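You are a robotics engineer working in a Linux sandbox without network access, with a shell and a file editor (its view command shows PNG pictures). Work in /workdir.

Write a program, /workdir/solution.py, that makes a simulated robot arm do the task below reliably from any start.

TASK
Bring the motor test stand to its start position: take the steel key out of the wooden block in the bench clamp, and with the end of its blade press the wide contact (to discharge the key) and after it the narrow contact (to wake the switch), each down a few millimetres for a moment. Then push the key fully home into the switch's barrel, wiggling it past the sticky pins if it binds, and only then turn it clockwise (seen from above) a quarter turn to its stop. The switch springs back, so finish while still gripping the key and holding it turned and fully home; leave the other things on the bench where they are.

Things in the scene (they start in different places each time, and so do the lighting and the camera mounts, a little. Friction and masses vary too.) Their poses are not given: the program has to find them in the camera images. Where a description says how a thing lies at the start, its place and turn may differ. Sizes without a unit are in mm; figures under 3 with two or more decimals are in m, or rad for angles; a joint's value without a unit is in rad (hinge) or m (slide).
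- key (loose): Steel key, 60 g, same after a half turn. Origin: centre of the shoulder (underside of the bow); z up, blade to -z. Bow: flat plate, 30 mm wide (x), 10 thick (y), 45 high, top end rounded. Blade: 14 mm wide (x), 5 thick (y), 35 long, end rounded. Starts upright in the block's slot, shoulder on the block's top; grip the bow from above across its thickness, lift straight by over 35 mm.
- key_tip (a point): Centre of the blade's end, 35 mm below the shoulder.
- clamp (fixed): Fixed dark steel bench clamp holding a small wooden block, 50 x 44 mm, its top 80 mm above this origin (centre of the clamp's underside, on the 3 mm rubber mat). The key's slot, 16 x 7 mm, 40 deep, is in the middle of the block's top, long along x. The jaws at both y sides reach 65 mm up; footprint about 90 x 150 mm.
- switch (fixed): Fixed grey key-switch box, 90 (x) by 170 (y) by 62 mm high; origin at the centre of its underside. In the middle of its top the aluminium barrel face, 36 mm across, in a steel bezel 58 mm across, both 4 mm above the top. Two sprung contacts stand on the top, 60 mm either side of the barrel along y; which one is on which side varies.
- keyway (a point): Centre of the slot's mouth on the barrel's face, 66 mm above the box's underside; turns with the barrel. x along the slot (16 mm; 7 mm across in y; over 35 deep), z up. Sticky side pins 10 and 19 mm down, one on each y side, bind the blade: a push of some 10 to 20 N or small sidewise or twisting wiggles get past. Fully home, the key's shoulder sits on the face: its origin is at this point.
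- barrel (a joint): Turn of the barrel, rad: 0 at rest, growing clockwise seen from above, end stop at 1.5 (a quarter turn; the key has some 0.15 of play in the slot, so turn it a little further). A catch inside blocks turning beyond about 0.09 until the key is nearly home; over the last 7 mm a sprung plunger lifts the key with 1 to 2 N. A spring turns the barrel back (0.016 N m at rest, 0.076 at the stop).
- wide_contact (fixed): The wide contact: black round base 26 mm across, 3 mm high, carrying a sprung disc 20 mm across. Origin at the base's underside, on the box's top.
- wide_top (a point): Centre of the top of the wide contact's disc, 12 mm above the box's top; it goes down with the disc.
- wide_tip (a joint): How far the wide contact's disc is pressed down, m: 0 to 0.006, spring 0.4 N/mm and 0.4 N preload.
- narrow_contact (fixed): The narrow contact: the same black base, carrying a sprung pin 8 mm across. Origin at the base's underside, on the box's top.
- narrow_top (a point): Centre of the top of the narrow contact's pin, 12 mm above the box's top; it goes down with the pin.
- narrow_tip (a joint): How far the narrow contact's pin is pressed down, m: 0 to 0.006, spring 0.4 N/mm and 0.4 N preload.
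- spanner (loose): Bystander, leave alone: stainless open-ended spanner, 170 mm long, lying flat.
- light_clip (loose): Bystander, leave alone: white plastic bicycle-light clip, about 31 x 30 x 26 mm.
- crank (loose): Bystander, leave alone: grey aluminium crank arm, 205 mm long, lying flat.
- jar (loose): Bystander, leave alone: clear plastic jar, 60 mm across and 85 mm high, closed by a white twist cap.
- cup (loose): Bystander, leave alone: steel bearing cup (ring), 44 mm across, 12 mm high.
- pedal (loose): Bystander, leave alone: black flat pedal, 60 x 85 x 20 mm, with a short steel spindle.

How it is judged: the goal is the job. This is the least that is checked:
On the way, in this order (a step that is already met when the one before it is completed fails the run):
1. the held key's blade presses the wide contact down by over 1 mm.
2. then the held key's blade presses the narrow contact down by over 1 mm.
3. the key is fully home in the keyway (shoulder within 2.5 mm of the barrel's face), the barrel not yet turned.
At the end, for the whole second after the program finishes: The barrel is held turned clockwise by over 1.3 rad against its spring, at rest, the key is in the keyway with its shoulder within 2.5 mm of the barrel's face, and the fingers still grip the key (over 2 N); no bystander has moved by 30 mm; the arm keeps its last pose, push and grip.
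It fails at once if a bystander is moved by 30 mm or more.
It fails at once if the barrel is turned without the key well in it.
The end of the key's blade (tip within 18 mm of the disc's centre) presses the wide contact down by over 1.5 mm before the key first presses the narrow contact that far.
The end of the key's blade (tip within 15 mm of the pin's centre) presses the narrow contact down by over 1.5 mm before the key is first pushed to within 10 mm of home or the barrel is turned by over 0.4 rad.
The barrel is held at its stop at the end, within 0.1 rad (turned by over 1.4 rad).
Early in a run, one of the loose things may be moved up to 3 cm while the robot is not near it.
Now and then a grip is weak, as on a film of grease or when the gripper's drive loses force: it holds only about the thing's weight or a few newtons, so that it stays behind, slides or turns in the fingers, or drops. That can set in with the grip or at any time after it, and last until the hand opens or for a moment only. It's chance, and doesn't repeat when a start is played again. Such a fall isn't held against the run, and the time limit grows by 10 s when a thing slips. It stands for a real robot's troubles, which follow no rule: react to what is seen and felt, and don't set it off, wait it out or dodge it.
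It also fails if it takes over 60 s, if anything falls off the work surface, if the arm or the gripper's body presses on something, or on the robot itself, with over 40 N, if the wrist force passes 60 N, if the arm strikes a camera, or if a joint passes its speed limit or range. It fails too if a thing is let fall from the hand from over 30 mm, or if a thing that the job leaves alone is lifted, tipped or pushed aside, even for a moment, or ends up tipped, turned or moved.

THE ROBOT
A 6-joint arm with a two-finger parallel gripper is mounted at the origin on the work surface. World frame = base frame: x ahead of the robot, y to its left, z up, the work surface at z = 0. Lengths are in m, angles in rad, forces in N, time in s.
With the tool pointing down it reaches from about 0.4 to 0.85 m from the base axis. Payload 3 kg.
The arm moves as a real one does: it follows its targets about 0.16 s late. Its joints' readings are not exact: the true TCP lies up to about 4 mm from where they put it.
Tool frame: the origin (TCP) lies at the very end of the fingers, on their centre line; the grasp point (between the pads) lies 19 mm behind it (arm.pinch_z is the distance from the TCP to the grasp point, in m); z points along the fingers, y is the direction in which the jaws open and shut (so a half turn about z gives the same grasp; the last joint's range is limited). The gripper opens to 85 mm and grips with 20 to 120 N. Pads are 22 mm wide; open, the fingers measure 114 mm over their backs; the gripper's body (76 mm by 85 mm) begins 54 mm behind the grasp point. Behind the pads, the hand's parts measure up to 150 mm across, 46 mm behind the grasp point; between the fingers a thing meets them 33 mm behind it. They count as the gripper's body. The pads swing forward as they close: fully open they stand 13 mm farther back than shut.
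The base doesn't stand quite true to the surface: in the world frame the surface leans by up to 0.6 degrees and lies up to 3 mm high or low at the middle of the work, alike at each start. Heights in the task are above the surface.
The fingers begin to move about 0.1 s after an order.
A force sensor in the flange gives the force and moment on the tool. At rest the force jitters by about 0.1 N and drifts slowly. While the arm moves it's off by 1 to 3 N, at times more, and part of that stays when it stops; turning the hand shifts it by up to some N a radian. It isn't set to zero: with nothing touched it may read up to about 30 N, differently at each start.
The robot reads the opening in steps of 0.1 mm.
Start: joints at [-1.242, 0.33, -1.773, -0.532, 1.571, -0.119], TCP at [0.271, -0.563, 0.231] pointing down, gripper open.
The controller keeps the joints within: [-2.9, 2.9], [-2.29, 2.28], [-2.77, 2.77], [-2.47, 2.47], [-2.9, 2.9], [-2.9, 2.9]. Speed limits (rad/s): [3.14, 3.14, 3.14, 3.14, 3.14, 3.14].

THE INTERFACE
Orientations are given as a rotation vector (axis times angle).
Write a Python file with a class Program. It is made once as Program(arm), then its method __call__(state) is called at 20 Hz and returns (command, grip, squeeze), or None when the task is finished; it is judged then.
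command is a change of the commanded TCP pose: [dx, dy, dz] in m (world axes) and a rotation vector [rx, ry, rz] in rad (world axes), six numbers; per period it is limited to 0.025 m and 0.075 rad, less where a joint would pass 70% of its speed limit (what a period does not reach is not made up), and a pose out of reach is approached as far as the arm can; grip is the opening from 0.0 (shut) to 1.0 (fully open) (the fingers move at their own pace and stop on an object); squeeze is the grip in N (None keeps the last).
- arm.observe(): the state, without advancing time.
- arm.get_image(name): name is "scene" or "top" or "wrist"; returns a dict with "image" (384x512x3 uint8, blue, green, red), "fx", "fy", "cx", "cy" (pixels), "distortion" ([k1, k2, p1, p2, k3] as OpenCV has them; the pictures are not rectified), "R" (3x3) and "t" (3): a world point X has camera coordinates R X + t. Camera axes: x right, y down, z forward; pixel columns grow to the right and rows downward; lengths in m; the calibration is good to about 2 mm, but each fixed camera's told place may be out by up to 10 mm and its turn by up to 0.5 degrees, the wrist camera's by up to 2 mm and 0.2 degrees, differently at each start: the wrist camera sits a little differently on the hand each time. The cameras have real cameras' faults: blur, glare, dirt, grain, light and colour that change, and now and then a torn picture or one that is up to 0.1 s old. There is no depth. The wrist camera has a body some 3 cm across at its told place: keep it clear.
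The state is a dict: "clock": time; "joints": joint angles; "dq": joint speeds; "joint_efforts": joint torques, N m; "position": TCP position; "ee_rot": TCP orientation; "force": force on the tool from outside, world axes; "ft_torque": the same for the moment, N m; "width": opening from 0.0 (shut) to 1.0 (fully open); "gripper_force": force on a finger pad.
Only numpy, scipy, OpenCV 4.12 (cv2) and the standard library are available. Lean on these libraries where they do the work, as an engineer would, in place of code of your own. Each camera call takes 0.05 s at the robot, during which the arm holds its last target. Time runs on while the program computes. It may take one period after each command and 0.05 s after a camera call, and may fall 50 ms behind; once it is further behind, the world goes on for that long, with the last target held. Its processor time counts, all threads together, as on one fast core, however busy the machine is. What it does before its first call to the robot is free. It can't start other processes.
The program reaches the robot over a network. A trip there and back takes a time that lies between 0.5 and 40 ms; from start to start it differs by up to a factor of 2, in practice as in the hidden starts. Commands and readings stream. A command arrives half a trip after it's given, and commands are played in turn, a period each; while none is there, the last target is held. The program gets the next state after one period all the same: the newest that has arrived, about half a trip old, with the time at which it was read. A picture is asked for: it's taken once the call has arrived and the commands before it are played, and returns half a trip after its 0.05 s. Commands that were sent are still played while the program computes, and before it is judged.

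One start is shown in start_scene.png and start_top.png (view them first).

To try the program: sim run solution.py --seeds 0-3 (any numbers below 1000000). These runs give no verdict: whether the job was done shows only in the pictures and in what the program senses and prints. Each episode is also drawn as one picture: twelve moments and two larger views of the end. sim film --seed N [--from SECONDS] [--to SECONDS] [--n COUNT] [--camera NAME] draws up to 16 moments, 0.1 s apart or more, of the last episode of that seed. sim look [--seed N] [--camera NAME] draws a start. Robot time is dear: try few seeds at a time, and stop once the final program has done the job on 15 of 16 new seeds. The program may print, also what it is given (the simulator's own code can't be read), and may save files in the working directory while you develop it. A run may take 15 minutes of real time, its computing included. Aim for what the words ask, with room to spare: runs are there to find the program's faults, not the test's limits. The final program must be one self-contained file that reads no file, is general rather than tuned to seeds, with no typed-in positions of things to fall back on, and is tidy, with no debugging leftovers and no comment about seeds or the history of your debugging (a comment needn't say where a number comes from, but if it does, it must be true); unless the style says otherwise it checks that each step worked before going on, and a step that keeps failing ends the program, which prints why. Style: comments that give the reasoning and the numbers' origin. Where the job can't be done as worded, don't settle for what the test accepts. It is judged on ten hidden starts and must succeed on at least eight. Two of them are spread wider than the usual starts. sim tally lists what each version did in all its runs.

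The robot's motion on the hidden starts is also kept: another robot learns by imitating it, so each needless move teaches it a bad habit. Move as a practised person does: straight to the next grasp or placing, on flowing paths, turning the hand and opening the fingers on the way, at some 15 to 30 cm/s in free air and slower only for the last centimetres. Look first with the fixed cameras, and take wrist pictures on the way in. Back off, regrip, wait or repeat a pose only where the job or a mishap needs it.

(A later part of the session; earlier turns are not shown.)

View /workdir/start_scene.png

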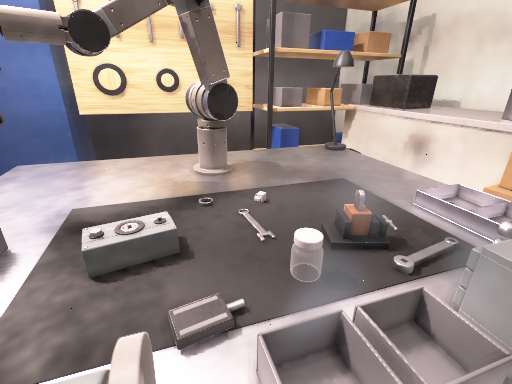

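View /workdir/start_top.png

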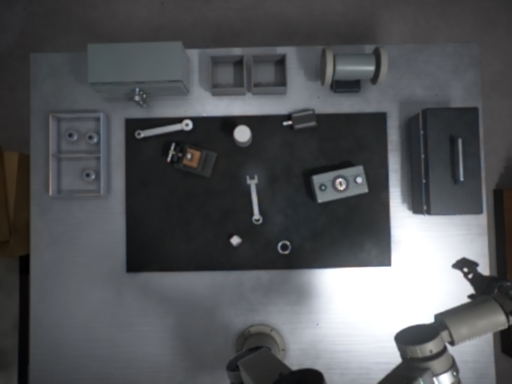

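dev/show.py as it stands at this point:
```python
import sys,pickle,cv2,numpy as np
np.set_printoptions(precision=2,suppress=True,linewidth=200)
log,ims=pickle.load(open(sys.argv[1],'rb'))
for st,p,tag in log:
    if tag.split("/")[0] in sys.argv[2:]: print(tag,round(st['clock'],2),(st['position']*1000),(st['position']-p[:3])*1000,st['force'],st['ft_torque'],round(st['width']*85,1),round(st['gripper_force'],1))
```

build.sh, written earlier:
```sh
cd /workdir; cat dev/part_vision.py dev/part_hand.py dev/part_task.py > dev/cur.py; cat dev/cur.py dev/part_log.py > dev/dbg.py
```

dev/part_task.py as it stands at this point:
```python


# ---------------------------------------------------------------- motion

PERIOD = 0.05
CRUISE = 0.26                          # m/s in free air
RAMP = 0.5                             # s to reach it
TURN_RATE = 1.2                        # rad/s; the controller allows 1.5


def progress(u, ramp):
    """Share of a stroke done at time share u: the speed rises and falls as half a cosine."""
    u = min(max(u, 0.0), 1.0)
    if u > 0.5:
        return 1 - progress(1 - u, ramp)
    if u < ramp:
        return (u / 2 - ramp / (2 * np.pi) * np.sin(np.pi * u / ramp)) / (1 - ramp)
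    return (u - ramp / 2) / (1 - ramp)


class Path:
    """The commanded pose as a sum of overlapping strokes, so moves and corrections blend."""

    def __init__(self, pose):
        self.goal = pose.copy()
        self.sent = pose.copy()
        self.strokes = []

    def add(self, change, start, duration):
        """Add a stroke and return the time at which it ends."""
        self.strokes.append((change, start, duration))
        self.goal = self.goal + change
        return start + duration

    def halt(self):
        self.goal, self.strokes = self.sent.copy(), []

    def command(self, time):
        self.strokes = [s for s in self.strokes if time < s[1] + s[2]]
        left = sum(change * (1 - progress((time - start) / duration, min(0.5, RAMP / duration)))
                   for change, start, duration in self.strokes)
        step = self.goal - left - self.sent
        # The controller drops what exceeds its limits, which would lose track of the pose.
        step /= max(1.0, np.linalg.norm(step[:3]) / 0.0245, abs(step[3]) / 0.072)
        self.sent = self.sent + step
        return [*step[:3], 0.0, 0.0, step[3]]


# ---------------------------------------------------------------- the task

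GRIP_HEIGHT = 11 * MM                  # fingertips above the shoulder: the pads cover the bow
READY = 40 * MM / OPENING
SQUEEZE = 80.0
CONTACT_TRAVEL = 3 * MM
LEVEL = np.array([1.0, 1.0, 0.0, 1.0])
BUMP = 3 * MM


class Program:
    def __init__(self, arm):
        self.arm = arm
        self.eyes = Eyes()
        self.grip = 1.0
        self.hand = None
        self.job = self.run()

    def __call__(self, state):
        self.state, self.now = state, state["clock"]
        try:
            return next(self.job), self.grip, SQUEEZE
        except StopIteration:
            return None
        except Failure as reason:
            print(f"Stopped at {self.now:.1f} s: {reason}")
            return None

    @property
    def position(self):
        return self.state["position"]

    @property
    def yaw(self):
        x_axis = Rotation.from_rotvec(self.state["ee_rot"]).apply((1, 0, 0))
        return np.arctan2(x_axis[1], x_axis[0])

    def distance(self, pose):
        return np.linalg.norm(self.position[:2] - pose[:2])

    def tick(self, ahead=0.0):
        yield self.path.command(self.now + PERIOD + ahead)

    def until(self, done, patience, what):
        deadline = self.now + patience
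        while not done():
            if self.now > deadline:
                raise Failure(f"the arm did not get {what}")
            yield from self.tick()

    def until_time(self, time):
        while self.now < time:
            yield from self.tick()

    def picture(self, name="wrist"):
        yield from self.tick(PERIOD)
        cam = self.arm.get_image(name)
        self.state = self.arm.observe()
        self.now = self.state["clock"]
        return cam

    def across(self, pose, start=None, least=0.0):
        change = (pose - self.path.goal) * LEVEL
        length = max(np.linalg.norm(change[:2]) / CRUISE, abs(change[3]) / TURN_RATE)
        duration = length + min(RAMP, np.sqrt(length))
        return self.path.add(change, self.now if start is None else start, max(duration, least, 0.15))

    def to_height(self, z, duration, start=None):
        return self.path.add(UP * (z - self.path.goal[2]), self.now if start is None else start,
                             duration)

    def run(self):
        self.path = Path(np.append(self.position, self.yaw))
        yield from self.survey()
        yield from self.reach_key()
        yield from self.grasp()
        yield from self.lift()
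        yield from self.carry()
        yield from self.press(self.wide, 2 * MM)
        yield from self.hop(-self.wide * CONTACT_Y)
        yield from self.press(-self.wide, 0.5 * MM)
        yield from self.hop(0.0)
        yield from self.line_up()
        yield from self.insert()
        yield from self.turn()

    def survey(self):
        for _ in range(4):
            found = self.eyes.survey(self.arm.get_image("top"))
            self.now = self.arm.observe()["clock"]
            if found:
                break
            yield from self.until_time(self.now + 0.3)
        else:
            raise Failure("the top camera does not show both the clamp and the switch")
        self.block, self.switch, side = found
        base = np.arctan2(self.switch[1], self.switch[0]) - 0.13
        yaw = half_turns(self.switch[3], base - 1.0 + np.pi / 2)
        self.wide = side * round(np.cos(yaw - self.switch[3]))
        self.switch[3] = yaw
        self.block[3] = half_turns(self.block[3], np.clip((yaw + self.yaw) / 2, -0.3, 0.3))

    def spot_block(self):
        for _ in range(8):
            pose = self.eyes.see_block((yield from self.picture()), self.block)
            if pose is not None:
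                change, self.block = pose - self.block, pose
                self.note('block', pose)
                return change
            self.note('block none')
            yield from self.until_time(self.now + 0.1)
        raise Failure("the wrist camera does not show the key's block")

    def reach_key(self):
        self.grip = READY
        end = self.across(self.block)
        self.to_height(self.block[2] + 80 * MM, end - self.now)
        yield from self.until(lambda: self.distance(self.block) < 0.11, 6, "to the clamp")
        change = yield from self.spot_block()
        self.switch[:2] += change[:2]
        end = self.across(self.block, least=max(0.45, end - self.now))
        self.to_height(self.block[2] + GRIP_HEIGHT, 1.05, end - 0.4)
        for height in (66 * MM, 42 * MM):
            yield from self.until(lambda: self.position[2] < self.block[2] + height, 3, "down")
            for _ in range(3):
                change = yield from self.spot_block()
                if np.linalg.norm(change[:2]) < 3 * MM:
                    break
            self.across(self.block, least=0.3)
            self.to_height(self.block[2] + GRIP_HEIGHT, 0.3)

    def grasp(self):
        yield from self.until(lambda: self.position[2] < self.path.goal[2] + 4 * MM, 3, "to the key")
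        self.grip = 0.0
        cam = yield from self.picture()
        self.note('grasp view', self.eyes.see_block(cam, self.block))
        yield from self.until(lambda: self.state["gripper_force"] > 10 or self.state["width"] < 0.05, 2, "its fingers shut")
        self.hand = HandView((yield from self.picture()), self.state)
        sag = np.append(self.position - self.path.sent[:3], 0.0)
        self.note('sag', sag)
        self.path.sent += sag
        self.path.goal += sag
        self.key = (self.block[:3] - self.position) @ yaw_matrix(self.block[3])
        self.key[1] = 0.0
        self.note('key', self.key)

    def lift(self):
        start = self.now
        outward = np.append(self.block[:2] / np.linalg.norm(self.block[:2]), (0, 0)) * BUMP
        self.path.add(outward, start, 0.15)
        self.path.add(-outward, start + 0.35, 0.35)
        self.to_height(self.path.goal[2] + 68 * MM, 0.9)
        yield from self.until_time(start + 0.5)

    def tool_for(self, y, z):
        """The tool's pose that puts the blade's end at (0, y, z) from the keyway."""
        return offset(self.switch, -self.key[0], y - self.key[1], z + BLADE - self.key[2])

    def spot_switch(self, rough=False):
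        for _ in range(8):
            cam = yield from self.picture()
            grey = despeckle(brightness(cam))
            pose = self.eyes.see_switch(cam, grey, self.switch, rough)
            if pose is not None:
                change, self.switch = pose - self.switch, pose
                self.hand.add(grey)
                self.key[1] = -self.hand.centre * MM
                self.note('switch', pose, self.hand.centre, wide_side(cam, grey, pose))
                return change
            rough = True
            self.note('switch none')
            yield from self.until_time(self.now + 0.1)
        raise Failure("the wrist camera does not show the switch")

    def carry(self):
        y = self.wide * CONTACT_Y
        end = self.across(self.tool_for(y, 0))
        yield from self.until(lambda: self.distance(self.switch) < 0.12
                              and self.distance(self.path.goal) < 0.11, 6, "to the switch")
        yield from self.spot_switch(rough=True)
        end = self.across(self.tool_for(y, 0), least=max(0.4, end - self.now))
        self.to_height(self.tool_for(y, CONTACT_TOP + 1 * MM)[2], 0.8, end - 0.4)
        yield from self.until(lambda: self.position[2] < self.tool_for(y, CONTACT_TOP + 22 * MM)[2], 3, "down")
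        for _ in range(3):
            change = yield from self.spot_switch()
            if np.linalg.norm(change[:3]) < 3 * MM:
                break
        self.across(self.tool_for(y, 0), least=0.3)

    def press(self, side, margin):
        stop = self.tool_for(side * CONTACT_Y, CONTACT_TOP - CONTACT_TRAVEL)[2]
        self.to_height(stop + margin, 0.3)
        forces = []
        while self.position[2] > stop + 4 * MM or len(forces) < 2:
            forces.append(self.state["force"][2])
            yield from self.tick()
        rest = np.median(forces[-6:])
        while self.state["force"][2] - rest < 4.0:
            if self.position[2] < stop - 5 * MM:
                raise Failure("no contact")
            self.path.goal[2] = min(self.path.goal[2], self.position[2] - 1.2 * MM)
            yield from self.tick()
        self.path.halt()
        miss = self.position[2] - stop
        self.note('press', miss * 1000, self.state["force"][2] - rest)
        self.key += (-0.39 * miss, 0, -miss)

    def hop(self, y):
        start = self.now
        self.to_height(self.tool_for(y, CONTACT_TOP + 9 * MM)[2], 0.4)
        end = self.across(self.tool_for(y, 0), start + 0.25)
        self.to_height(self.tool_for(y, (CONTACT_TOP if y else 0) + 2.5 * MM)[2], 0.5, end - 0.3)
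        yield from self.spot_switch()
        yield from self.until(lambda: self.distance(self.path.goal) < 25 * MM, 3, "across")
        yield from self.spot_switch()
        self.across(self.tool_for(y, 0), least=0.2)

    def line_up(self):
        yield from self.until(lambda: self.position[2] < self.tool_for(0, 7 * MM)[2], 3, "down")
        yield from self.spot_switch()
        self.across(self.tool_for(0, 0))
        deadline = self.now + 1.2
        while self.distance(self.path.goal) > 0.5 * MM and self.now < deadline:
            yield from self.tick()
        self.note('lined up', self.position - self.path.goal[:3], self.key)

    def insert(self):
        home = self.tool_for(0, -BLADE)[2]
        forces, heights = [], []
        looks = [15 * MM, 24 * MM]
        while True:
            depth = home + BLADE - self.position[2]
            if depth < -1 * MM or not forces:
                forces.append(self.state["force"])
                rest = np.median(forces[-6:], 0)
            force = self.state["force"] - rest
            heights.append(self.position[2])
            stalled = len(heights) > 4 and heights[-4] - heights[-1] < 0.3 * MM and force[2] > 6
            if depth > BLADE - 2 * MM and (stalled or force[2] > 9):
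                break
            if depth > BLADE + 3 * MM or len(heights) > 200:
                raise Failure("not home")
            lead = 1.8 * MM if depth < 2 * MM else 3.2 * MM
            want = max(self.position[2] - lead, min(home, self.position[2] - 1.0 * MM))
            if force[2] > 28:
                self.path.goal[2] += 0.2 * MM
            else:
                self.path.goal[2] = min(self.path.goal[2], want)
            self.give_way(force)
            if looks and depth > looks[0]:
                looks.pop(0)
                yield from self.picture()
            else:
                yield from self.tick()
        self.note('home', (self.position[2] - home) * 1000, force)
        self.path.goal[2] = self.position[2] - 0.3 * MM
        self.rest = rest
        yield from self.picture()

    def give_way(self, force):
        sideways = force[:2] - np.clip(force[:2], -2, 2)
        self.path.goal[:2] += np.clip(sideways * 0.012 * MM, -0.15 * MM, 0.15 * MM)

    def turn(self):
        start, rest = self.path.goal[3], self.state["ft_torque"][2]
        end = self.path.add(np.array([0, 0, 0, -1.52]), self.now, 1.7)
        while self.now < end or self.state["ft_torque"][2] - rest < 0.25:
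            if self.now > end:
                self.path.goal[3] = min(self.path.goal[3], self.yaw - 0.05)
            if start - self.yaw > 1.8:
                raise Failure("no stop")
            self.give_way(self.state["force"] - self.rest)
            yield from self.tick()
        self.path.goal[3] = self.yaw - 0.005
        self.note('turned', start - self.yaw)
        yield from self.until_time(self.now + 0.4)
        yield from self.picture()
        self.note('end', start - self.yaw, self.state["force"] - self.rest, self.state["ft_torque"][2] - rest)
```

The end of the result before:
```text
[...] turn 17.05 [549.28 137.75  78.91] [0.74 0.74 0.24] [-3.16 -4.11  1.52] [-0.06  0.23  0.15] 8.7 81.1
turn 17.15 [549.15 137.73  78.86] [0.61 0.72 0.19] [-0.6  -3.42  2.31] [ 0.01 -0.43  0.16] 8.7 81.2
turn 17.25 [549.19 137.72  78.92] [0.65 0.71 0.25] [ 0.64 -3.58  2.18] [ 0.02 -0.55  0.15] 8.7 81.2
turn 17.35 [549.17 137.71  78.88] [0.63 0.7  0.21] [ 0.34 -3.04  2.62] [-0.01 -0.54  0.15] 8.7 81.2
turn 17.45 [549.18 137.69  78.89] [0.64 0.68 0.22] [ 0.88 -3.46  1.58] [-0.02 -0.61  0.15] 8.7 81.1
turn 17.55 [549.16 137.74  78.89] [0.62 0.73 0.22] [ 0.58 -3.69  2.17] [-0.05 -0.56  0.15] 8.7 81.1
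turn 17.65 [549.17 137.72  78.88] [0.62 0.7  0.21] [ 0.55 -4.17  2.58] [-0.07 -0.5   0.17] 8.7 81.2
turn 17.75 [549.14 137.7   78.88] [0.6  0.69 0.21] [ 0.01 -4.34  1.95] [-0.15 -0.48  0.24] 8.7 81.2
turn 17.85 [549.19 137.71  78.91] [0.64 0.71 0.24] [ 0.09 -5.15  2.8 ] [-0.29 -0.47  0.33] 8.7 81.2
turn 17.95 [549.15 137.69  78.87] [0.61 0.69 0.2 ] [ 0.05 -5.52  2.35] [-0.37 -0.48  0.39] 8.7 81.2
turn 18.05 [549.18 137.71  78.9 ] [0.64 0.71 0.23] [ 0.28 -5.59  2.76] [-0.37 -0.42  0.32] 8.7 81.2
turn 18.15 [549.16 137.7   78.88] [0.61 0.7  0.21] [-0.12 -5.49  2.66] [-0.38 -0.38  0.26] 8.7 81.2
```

```bash
cd /workdir; python3 dev/show.py data/r_215455383.pkl reach_key grasp lift | tail -n 45| awk 'NR%2==0';  python3 dev/show.py data/r_215455383.pkl insert turn | tail -n 100 | awk 'NR%3==0'
```

```text
reach_key 2.83 [395.33  19.76 178.31] [-16.44 -64.91   5.49] [2.61 0.83 0.58] [ 0.01 -0.03  0.02] 40.0 0.0
reach_key 2.92 [400.93  44.87 176.22] [-16.37 -65.21   5.68] [ 2.57 -0.19 -0.58] [-0.   -0.05 -0.01] 40.0 0.0
reach_key 3.02 [406.52  70.02 174.1 ] [-16.31 -65.46   5.83] [ 2.61 -0.51  0.24] [ 0.01 -0.06 -0.01] 40.0 0.0
reach_key 3.12 [412.15  95.15 172.01] [-16.22 -65.73   6.01] [ 1.12  0.61 -0.41] [ 0.   -0.04  0.01] 40.0 0.0
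reach_key 3.23 [417.78 120.36 169.93] [-16.02 -65.41   6.15] [ 2.38 -1.01  0.06] [-0.02 -0.04  0.  ] 40.0 0.0
reach_key 3.33 [423.42 145.53 167.8 ] [-17.88 -75.06   7.13] [ 2.58 -0.52  0.56] [-0.   -0.03 -0.  ] 40.0 0.0
reach_key 3.52 [433.84 193.23 163.74] [ -7.38 -35.42   4.04] [2.09 0.35 0.02] [ 0.   -0.02  0.  ] 40.0 0.0
reach_key 3.62 [437.26 208.7  162.45] [ -1.02 -25.12   5.51] [ 2.44 -0.46 -0.29] [ 0.01 -0.03 -0.01] 40.0 0.0
reach_key 3.73 [439.31 221.19 161.2 ] [  3.53 -15.73  10.57] [3.15 1.19 0.68] [ 0.07 -0.05  0.02] 40.0 0.0
reach_key 3.83 [438.39 229.23 158.63] [ 3.11 -8.31 17.96] [2.66 0.27 0.1 ] [ 0.01 -0.03  0.01] 40.0 0.0
reach_key 3.92 [438.62 234.8  155.46] [ 3.35 -2.74 27.  ] [2.75 0.64 0.86] [ 0.02 -0.01 -0.  ] 40.0 0.0
reach_key 4.03 [439.32 237.62 148.75] [ 4.05  0.07 32.85] [ 2.66 -0.02  0.67] [ 0.01 -0.04  0.01] 40.0 0.0
reach_key/spot_block 4.12 [438.99 238.33 137.76] [ 3.72  0.78 43.7 ] [ 2.75 -0.05  0.28] [-0.01 -0.03  0.02] 40.0 0.0
grasp 4.41 [438.94 238.59 105.53] [ 2.35  3.69 12.97] [ 2.59  0.35 -0.29] [ 0.01 -0.03  0.01] 40.0 0.0
grasp 4.61 [437.12 237.88  94.76] [0.   3.85 0.93] [2.73 0.37 0.28] [-0.01 -0.04  0.01] 40.0 0.0
grasp 4.81 [436.13 237.53  93.54] [-0.99  3.5  -0.31] [2.03 1.49 0.35] [ 0.06 -0.01  0.02] 25.5 0.0
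grasp 4.91 [436.52 236.54  93.44] [-0.6   2.51 -0.41] [1.99 0.87 0.23] [ 0.02 -0.01  0.  ] 10.6 0.1
lift 5.01 [436.97 235.89  93.56] [-0.56 -0.13 -0.04] [ 0.81  2.41 12.97] [ 0.54  0.25 -0.  ] 8.7 80.0
lift 5.2 [437.05 235.7   93.53] [-2.6  -1.46 -1.96] [ 1.08  2.58 12.77] [0.55 0.25 0.01] 8.7 80.0
lift 5.3 [437.03 235.73  93.52] [-2.63 -1.44 -8.23] [ 0.91  2.65 12.81] [0.55 0.25 0.01] 8.7 80.0
lift 5.4 [436.43 235.44  93.58] [ -3.22  -1.73 -19.43] [4.58 0.87 8.8 ] [ 0.16 -0.5   0.01] 8.7 79.3
lift 5.5 [435.65 234.91  96.36] [ -3.66  -2.07 -31.16] [ 5.64  0.6  -2.52] [ 0.09 -0.85  0.01] 8.7 77.9
insert 24.41 [ 607.51 -275.05   78.48] [-0.02 -2.57  1.03] [2.57 3.92 3.12] [0.81 0.04 0.01] 8.7 78.6
insert 24.56 [ 607.5  -275.05   78.44] [-0.03 -2.63  1.02] [2.44 4.04 3.27] [0.85 0.08 0.01] 8.7 78.6
insert 24.71 [ 607.53 -275.04   78.44] [-0.   -2.68  1.03] [2.3  4.02 3.24] [0.86 0.09 0.02] 8.7 78.6
insert 24.86 [ 607.52 -275.05   78.47] [-0.01 -2.75  1.05] [2.2  4.11 2.92] [0.87 0.11 0.01] 8.7 78.6
insert 25.01 [ 607.24 -274.91   78.18] [-0.29 -2.6   1.  ] [5.32 1.51 0.98] [ 0.27 -0.62  0.03] 8.7 78.3
insert 25.16 [ 607.36 -274.6    78.16] [-0.17 -2.29  1.  ] [ 1.86 -1.    1.77] [-0.33  0.14  0.02] 8.7 78.5
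insert 25.31 [ 607.36 -274.58   78.17] [-0.18 -2.27  1.01] [ 1.1  -1.6   2.43] [-0.45  0.3   0.03] 8.7 78.5
insert 25.46 [ 607.37 -274.5    78.13] [-0.15 -2.18  1.01] [ 0.67 -2.23  2.46] [-0.63  0.41  0.02] 8.7 78.5
insert 25.61 [ 607.47 -274.49   77.81] [-0.05 -2.12  1.03] [ 0.69 -2.79  3.04] [-0.7   0.43  0.02] 8.7 78.7
insert 25.76 [ 607.56 -274.5    77.74] [ 0.05 -2.08  0.3 ] [ 0.1  -2.78  6.59] [-0.74  0.53  0.01] 8.7 79.0
turn 26.01 [ 607.59 -274.51   77.7 ] [ 0.13 -2.05  0.26] [-0.17 -2.67  7.06] [-0.64  0.62  0.02] 8.7 79.0
turn 26.16 [ 607.6  -274.52   77.74] [ 0.18 -2.03  0.3 ] [-0.06 -2.59  7.14] [-0.63  0.62  0.02] 8.7 79.0
turn 26.31 [ 607.61 -274.48   77.7 ] [ 0.21 -1.92  0.26] [ 3.05 -3.28  5.82] [-0.7   0.07  0.03] 8.7 79.1
turn 26.46 [ 607.61 -274.5    77.71] [ 0.2  -1.88  0.27] [ 1.95 -2.96  6.51] [-0.74  0.3   0.06] 8.7 79.2
turn 26.61 [ 607.62 -274.52   77.75] [ 0.25 -1.85  0.31] [ 0.05 -2.87  7.62] [-0.51  0.71  0.05] 8.7 79.3
turn 26.76 [ 607.59 -274.5    77.69] [ 0.29 -1.83  0.26] [-0.71 -0.83  7.98] [-0.17  1.02  0.06] 8.7 79.4
turn 26.91 [ 607.6  -274.5    77.71] [ 0.35 -1.83  0.27] [-0.53  0.23  7.92] [0.07 0.92 0.07] 8.7 79.4
turn 27.06 [ 607.58 -274.5    77.69] [ 0.46 -1.81  0.25] [-3.19 -2.35  9.06] [-0.24  1.59  0.09] 8.7 79.5
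turn 27.21 [ 607.55 -274.55   77.69] [ 0.68 -1.83  0.25] [-7.33 -2.81  9.77] [-0.47  2.33  0.12] 8.7 79.6
turn 27.36 [ 607.51 -274.6    77.69] [ 1.05 -1.82  0.25] [-10.75  -3.53  11.87] [-0.55  3.14  0.11] 8.7 79.9
turn 27.51 [ 607.31 -274.49   77.5 ] [ 1.25 -1.6   0.07] [-9.66 -5.08 20.41] [-0.83  2.89  0.12] 8.7 81.3
turn 27.66 [ 607.26 -274.44   77.48] [ 1.58 -1.42  0.04] [-9.8  -5.65 23.36] [-0.79  2.93  0.12] 8.7 81.7
turn 27.81 [ 607.19 -274.4    77.44] [ 1.86 -1.23  0.  ] [-8.61 -5.64 25.46] [-0.75  2.67  0.12] 8.7 82.1
turn 27.96 [ 607.15 -274.37   77.45] [ 2.14 -1.05  0.01] [-7.56 -5.69 27.73] [-0.8   2.44  0.12] 8.7 82.4
turn 28.11 [ 607.08 -274.28   77.39] [ 2.38 -0.83 -0.05] [-7.1  -4.88 29.66] [-0.7   2.33  0.12] 8.7 82.8
turn 28.26 [ 607.04 -274.29   77.41] [ 2.6  -0.7  -0.03] [-5.84 -5.78 30.75] [-0.83  2.12  0.09] 8.7 83.0
turn 28.41 [ 606.98 -274.28   77.37] [ 2.78 -0.56 -0.07] [-5.12 -5.07 32.93] [-0.79  1.99  0.11] 8.7 83.3
turn 28.56 [ 606.95 -274.24   77.36] [ 2.96 -0.39 -0.08] [-4.5  -5.92 33.84] [-0.93  1.87  0.12] 8.7 83.4
turn 28.71 [ 606.93 -274.18   77.32] [ 3.14 -0.19 -0.12] [-4.56 -5.07 35.67] [-0.83  1.8   0.13] 8.7 83.7
turn 28.86 [ 606.89 -274.14   77.29] [ 3.3  -0.05 -0.15] [-4.49 -4.3  37.46] [-0.58  1.81  0.22] 8.7 83.9
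turn 29.01 [ 606.83 -274.1    77.26] [ 3.31  0.03 -0.18] [-4.1  -3.98 39.25] [-0.51  1.76  0.34] 8.7 84.2
turn 29.16 [ 606.84 -274.15   77.3 ] [ 3.31 -0.02 -0.14] [-3.7  -3.68 39.4 ] [-0.49  1.63  0.33] 8.7 84.2
turn 29.31 [ 606.85 -274.09   77.29] [ 3.32  0.04 -0.15] [-3.96 -3.76 39.95] [-0.47  1.59  0.2 ] 8.7 84.3
```

```bash
cd /workdir; python3 - <<'E'
s=open('dev/part_task.py').read()
def rep(a,b):
    global s
    assert s.count(a)==1,a
    s=s.replace(a,b)
rep("BUMP = 3 * MM","BUMP = 3 * MM\nSTART_SAG = np.array([0.0, -0.27, 0.6]) * MM")
rep("Path(np.append(self.position, self.yaw))","Path(np.append(self.position + START_SAG, self.yaw))")
rep('''        sag = np.append(self.position - self.path.sent[:3], 0.0)
        self.note('sag', sag)
        self.path.sent += sag
        self.path.goal += sag
''','''        self.note('sag', self.position - self.path.sent[:3])
''')
rep('''        for height in (66 * MM, 42 * MM):
            yield from self.until(lambda: self.position[2] < self.block[2] + height, 3, "down")
''','''        for height in (0.1, 55 * MM):
            yield from self.until(lambda: self.position[2] < self.block[2] + height and self.distance(self.block) < 30 * MM, 3, "down")
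''')
rep('''            self.to_height(self.block[2] + GRIP_HEIGHT, 0.3)
''','''        self.to_height(self.block[2] + GRIP_HEIGHT, 0.3)
''')
rep("self.path.goal[2] + 4 * MM, 3","self.path.goal[2] + 3 * MM, 3")
rep('''        self.path.add(outward, start, 0.15)
        self.path.add(-outward, start + 0.35, 0.35)''','''        self.path.add(outward, start + 0.07, 0.15)
        self.path.add(-outward, start + 0.4, 0.35)''')
rep("yield from self.press(self.wide, 2 * MM)","yield from self.press(self.wide, 1.5 * MM)")
rep("self.position[2] - 1.2 * MM)","self.position[2] - 1.3 * MM)")
rep('''        end = self.across(self.tool_for(y, 0), start + 0.25)
''','''        end = self.across(self.tool_for(y, 0), start + 0.25)
        outward = np.append(self.switch[:2] / np.linalg.norm(self.switch[:2]), (0, 0)) * BUMP
        self.path.add(outward, start + 0.1, 0.3)
        self.path.add(-outward, end - 0.2, 0.4)
''')
rep('''        sideways = force[:2] - np.clip(force[:2], -2, 2)
        self.path.goal[:2] += np.clip(sideways * 0.012 * MM, -0.15 * MM, 0.15 * MM)
''','''        excess = force - np.clip(force, (-6, -6, push[0]), (6, 6, push[1]))
        self.path.goal[:3] += np.clip(excess * 0.008 * MM, -0.2 * MM, 0.2 * MM)
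''')
rep("def give_way(self, force):","def give_way(self, force, push):")
rep('''            if force[2] > 28:
                self.path.goal[2] += 0.2 * MM
            else:
                self.path.goal[2] = min(self.path.goal[2], want)
            self.give_way(force)
''','''            if force[2] < 25:
                self.path.goal[2] = min(self.path.goal[2], want)
            self.give_way(force, (-np.inf, 25))
''')
rep("self.give_way(self.state[\"force\"] - self.rest)","self.give_way(self.state[\"force\"] - self.rest, (4, 12))")
rep("-1.52]), self.now, 1.7)","-1.66]), self.now, 1.8)")
rep("self.yaw - 0.05)","self.yaw - 0.035)")
rep("lead = 1.8 * MM if","lead = 2.0 * MM if")
rep('''                raise Failure("no contact")''','''                yield from self.picture()
                raise Failure("no contact")''')
open('dev/part_task.py','w').write(s)
E
sh dev/build.sh; sim run dev/dbg.py --seeds 4-9 | grep -v drawn
```

```text
seed 4: stopped at 17.05 s: the force at the wrist passed 60 N (17.05 s)
  peaks (forces smoothed over 0.04 s; joint_speed as a share of its limit): {'wrist_N': 60.67, 'joint_speed': 0.4}
  printed:
    /workdir/data/r_472923.pkl
    2.27 block none
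    2.52 block [ 496.5  -98.9   81.2 -252. ]
    2.66 block [ 496.8  -98.8   80.9 -253.2]
    3.40 block [ 496.7  -98.9   79.1 -257.6]
    3.90 grasp view [ 495.9  -98.6   77.4 -248.1]
    4.30 sag [0.5 0.2 0.4]
    4.30 key [ -0.5   0.  -11.4]
    6.29 switch [ 649.2  126.6   65.8 -312.2] 0.8499999999999828 (1, np.float32(0.1834137))
    7.03 switch [ 649.7  126.3   64.7 -305.7] 0.8499999999999828 (1, np.float32(0.103582606))
    7.68 press 1.6937362405552436 5.093677476530269
    7.83 switch [ 650.   126.3   64.8 -309.4] 0.8499999999999828 (1, np.float32(0.013197121))
    8.97 switch [ 648.6  126.8   65.1 -316. ] 0.8499999999999828 (1, np.float32(0.24802539))
    10.28 press -0.8158774027149096 4.115605525787749
    10.43 switch [ 648.6  126.9   65.  -315.6] 0.8499999999999828 (1, np.float32(0.26844063))
    11.27 switch [ 649.1  126.6   64.8 -315.5] 0.8499999999999828 (1, np.float32(0.089869924))
    11.61 switch [ 649.3  126.6   64.9 -314.6] 0.8499999999999828 (1, np.float32(0.06578298))
    12.01 lined up [0.5 0.1 0.4] [ -0.8  -0.8 -12.3]
    15.50 home 0.2972661589973197 [-2.9568 -1.3849  8.9267]
seed 5: stopped at 16.77 s: the force at the wrist passed 60 N (16.77 s, 0.07 s of it while the program computed)
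  peaks (forces smoothed over 0.04 s; joint_speed as a share of its limit): {'wrist_N': 61.1, 'joint_speed': 0.4}
  printed:
    /workdir/data/r_9486657.pkl
    3.39 block [601.9 151.8  78.1  56.3]
    3.73 block [603.9 149.8  82.   58.3]
    4.22 block [604.  149.6  82.   56.9]
    4.67 grasp view [603.7 149.8  80.6  61. ]
    5.07 sag [0.4 0.4 0.3]
    5.07 key [ -0.4   0.  -11.3]
    6.82 switch [ 568.5  -71.    65.  -446.5] 1.3999999999999808 (-1, np.float32(0.3731197))
    7.61 switch [ 567.   -70.6   64.5 -447.7] 1.3999999999999808 (1, np.float32(0.094173595))
    8.11 press 2.2004995135734564 5.530156990657391
    8.25 switch [ 567.1  -70.7   64.7 -449.7] 1.59999999999998 (1, np.float32(0.16129981))
    9.39 switch [ 568.1  -71.3   64.5 -444.7] 1.59999999999998 (-1, np.float32(0.42830405))
    10.29 press 0.4633738022518652 5.291577333767869
    10.44 switch [ 568.1  -71.4   64.2 -442.9] 1.59999999999998 (-1, np.float32(0.45061743))
    11.34 switch [ 567.6  -71.    64.1 -447. ] 1.59999999999998 (-1, np.float32(0.1498682))
    11.73 switch [ 567.3  -70.8   63.7 -446.8] 1.59999999999998 (-1, np.float32(0.07153705))
    11.93 lined up [ 0.4 -0.1  0.3] [ -1.4  -1.6 -14. ]
    15.32 home 0.5676152593283579 [-3.5514  0.1432  9.3815]
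seed 6: stopped at 16.36 s: the force at the wrist passed 60 N (16.36 s)
  peaks (forces smoothed over 0.04 s; joint_speed as a share of its limit): {'wrist_N': 60.17, 'joint_speed': 0.4}
  printed:
    /workdir/data/r_14135543.pkl
    2.35 block [ 613.9 -138.    80.9  391. ]
    2.69 block [ 614.9 -139.3   83.6  408.1]
    3.17 block [ 614.8 -139.5   82.4  394. ]
    3.66 grasp view [ 614.7 -139.7   80.8  404.2]
    4.04 sag [0.6 0.7 0.4]
    4.04 key [ -0.8   0.  -11.4]
    6.03 switch [ 526.1  141.5   68.6 -161.9] 1.64999999999998 (1, np.float32(0.2689552))
    6.76 switch [ 527.   141.4   67.7 -155.7] 1.59999999999998 (1, np.float32(0.24476704))
    7.31 press 1.8813971928605955 5.436924579592782
    7.45 switch [ 527.3  141.5   67.7 -158.2] 1.59999999999998 (1, np.float32(0.17954674))
    8.58 switch [ 525.8  141.7   68.1 -161.6] 1.59999999999998 (1, np.float32(0.30985764))
    9.68 press -0.9552888306933738 6.095265865134687
    9.82 switch [ 525.7  141.8   68.  -160.9] 1.59999999999998 (1, np.float32(0.2780937))
    10.65 switch [ 526.2  141.6   67.9 -156.9] 1.59999999999998 (1, np.float32(0.22724718))
    11.03 switch [ 526.3  141.6   67.7 -157.6] 1.59999999999998 (1, np.float32(0.40734938))
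    11.38 lined up [0.4 0.2 0.2] [ -1.2  -1.6 -12.3]
    14.61 home 0.6404822835529012 [-2.8033 -0.7676  9.9368]
seed 7: ran (20.92 s, 0.06 s of it while the program computed)
  peaks (forces smoothed over 0.04 s; joint_speed as a share of its limit): {'wrist_N': 13.18, 'joint_speed': 0.4}
  printed:
    /workdir/data/r_10236903.pkl
    3.18 block [ 562.5  119.2   78.3 -558.1]
    3.52 block [ 562.6  116.4   80.4 -536.8]
    4.07 block [ 563.1  115.6   81.3 -538.3]
    4.46 grasp view [ 562.7  116.    80.3 -543.9]
    4.86 sag [0.1 1.7 0.1]
    4.86 key [  0.8   0.  -11.1]
    7.16 switch [ 530.8 -250.8   66.5  334.4] 0.9499999999999824 (-1, np.float32(0.2859266))
    7.90 switch [ 529.  -251.1   65.3  328.7] 0.6499999999999835 (-1, np.float32(0.08232946))
    8.85 press 0.22339619203266825 5.38758406741367
    8.99 switch [ 529.  -251.    65.3  331.5] 0.5999999999999837 (-1, np.float32(0.18654326))
    10.13 switch [ 530.6 -250.7   65.3  335.1] 0.5999999999999837 (-1, np.float32(0.26622182))
    11.03 press 0.5015582065612811 4.447826745888819
    11.18 switch [ 530.9 -250.7   65.2  333.9] 0.5999999999999837 (-1, np.float32(0.2178224))
    12.03 switch [ 530.  -250.8   65.3  334.7] 0.499999999999984 (-1, np.float32(0.274516))
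    12.38 switch [ 529.7 -250.9   65.   332.7] 0.5999999999999837 (-1, np.float32(0.2675686))
    12.78 lined up [ 0.4 -0.2  0.2] [  0.5  -0.6 -11.9]
    16.41 home -0.03190933469728041 [-3.7263  2.5546 10.6211]
    19.06 turned 1.716040749931364
    19.61 end 1.7241463127419394 [ 0.3361 -2.0369 10.3336] 0.26696034096043336
seed 8: ran (18.07 s)
  peaks (forces smoothed over 0.04 s; joint_speed as a share of its limit): {'wrist_N': 53.08, 'joint_speed': 0.4}
  printed:
    /workdir/data/r_9522872.pkl
    2.33 block [ 557.  -111.8   84.6  185.4]
    2.72 block [ 558.9 -110.8   86.1  172.2]
    3.16 block [ 558.6 -111.    84.3  177.6]
    3.65 grasp view [ 558.2 -110.9   82.2  182.9]
    4.05 sag [0.5 0.  0.4]
    4.05 key [ -0.5   0.  -11.4]
    5.55 switch [ 628.6   83.8   67.2 -119.9] 0.14999999999998526 (-1, np.float32(0.4604505))
    6.29 switch [ 628.7   84.    66.7 -119.3] 0.34999999999998455 (-1, np.float32(0.41829887))
    6.69 press 3.9776784829873293 14.90357814622831
    6.83 switch [ 628.7   84.    66.5 -118.3] 0.34999999999998455 (-1, np.float32(0.29174176))
    7.92 switch [ 629.4   83.4   66.4 -117.3] 0.14999999999998526 (-1, np.float32(0.54918736))
    8.72 press 1.0156560854570618 5.134248544134945
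    8.88 switch [ 629.8   83.6   66.7 -112.9] 0.34999999999998455 (-1, np.float32(0.48622006))
    9.72 switch [ 629.2   83.8   66.5 -118.5] 0.14999999999998526 (-1, np.float32(0.5932859))
    10.17 switch [ 629.1   83.9   66.4 -120.2] 0.14999999999998526 (-1, np.float32(0.61187065))
    10.22 lined up [ 0.4 -0.2  1. ] [ -2.4  -0.1 -16.4]
    13.90 home -0.28075486292078455 [-5.2321  0.9534 10.1151]
    16.20 turned 1.6735831453204666
    16.75 end 1.6828103644914485 [-5.524   3.1808 10.2701] 0.23469517048557148
seed 9: ran (21.31 s, 0.05 s of it while the program computed)
  peaks (forces smoothed over 0.04 s; joint_speed as a share of its limit): {'wrist_N': 31.1, 'joint_speed': 0.4}
  printed:
    /workdir/data/r_15480483.pkl
    3.73 block [507.  289.   82.2 574. ]
    4.07 block [508.1 288.9  82.4 575.3]
    4.61 block [508.3 288.9  82.3 578.2]
    5.05 grasp view [507.8 288.7  81.6 578.9]
    5.45 sag [0.1 0.6 0.3]
    5.45 key [ -0.5   0.  -11.3]
    8.50 switch [ 496.6 -335.1   64.6  431.4] 1.899999999999979 (1, np.float32(0.31875083))
    9.29 switch [ 495.9 -334.7   64.7  429. ] 1.8499999999999792 (1, np.float32(0.30276835))
    9.94 press 1.270487277084037 6.359493309600802
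    10.08 switch [ 496.  -334.7   64.7  430.8] 1.8499999999999792 (1, np.float32(0.21062285))
    11.18 switch [ 494.1 -334.9   64.1  428.8] 1.8499999999999792 (1, np.float32(0.36637095))
    12.12 press 0.14614784861245733 5.2806457381191265
    12.28 switch [ 494.2 -334.9   64.4  430.3] 1.8499999999999792 (1, np.float32(0.38916847))
    13.17 switch [ 494.7 -334.9   64.2  426.8] 1.8499999999999792 (1, np.float32(0.14230184))
    13.56 switch [ 494.8 -334.8   64.1  428.6] 1.8499999999999792 (1, np.float32(0.14698473))
    13.71 lined up [ 0.  -0.4  0.8] [ -1.   -1.8 -12.8]
    17.25 home 0.12533605873635278 [-3.2652  2.7472 10.9809]
    19.45 turned 1.649087422726407
    19.99 end 1.6502802880335454 [-20.0146 -11.4727  19.8123] 0.19053647515663633
6 run
```

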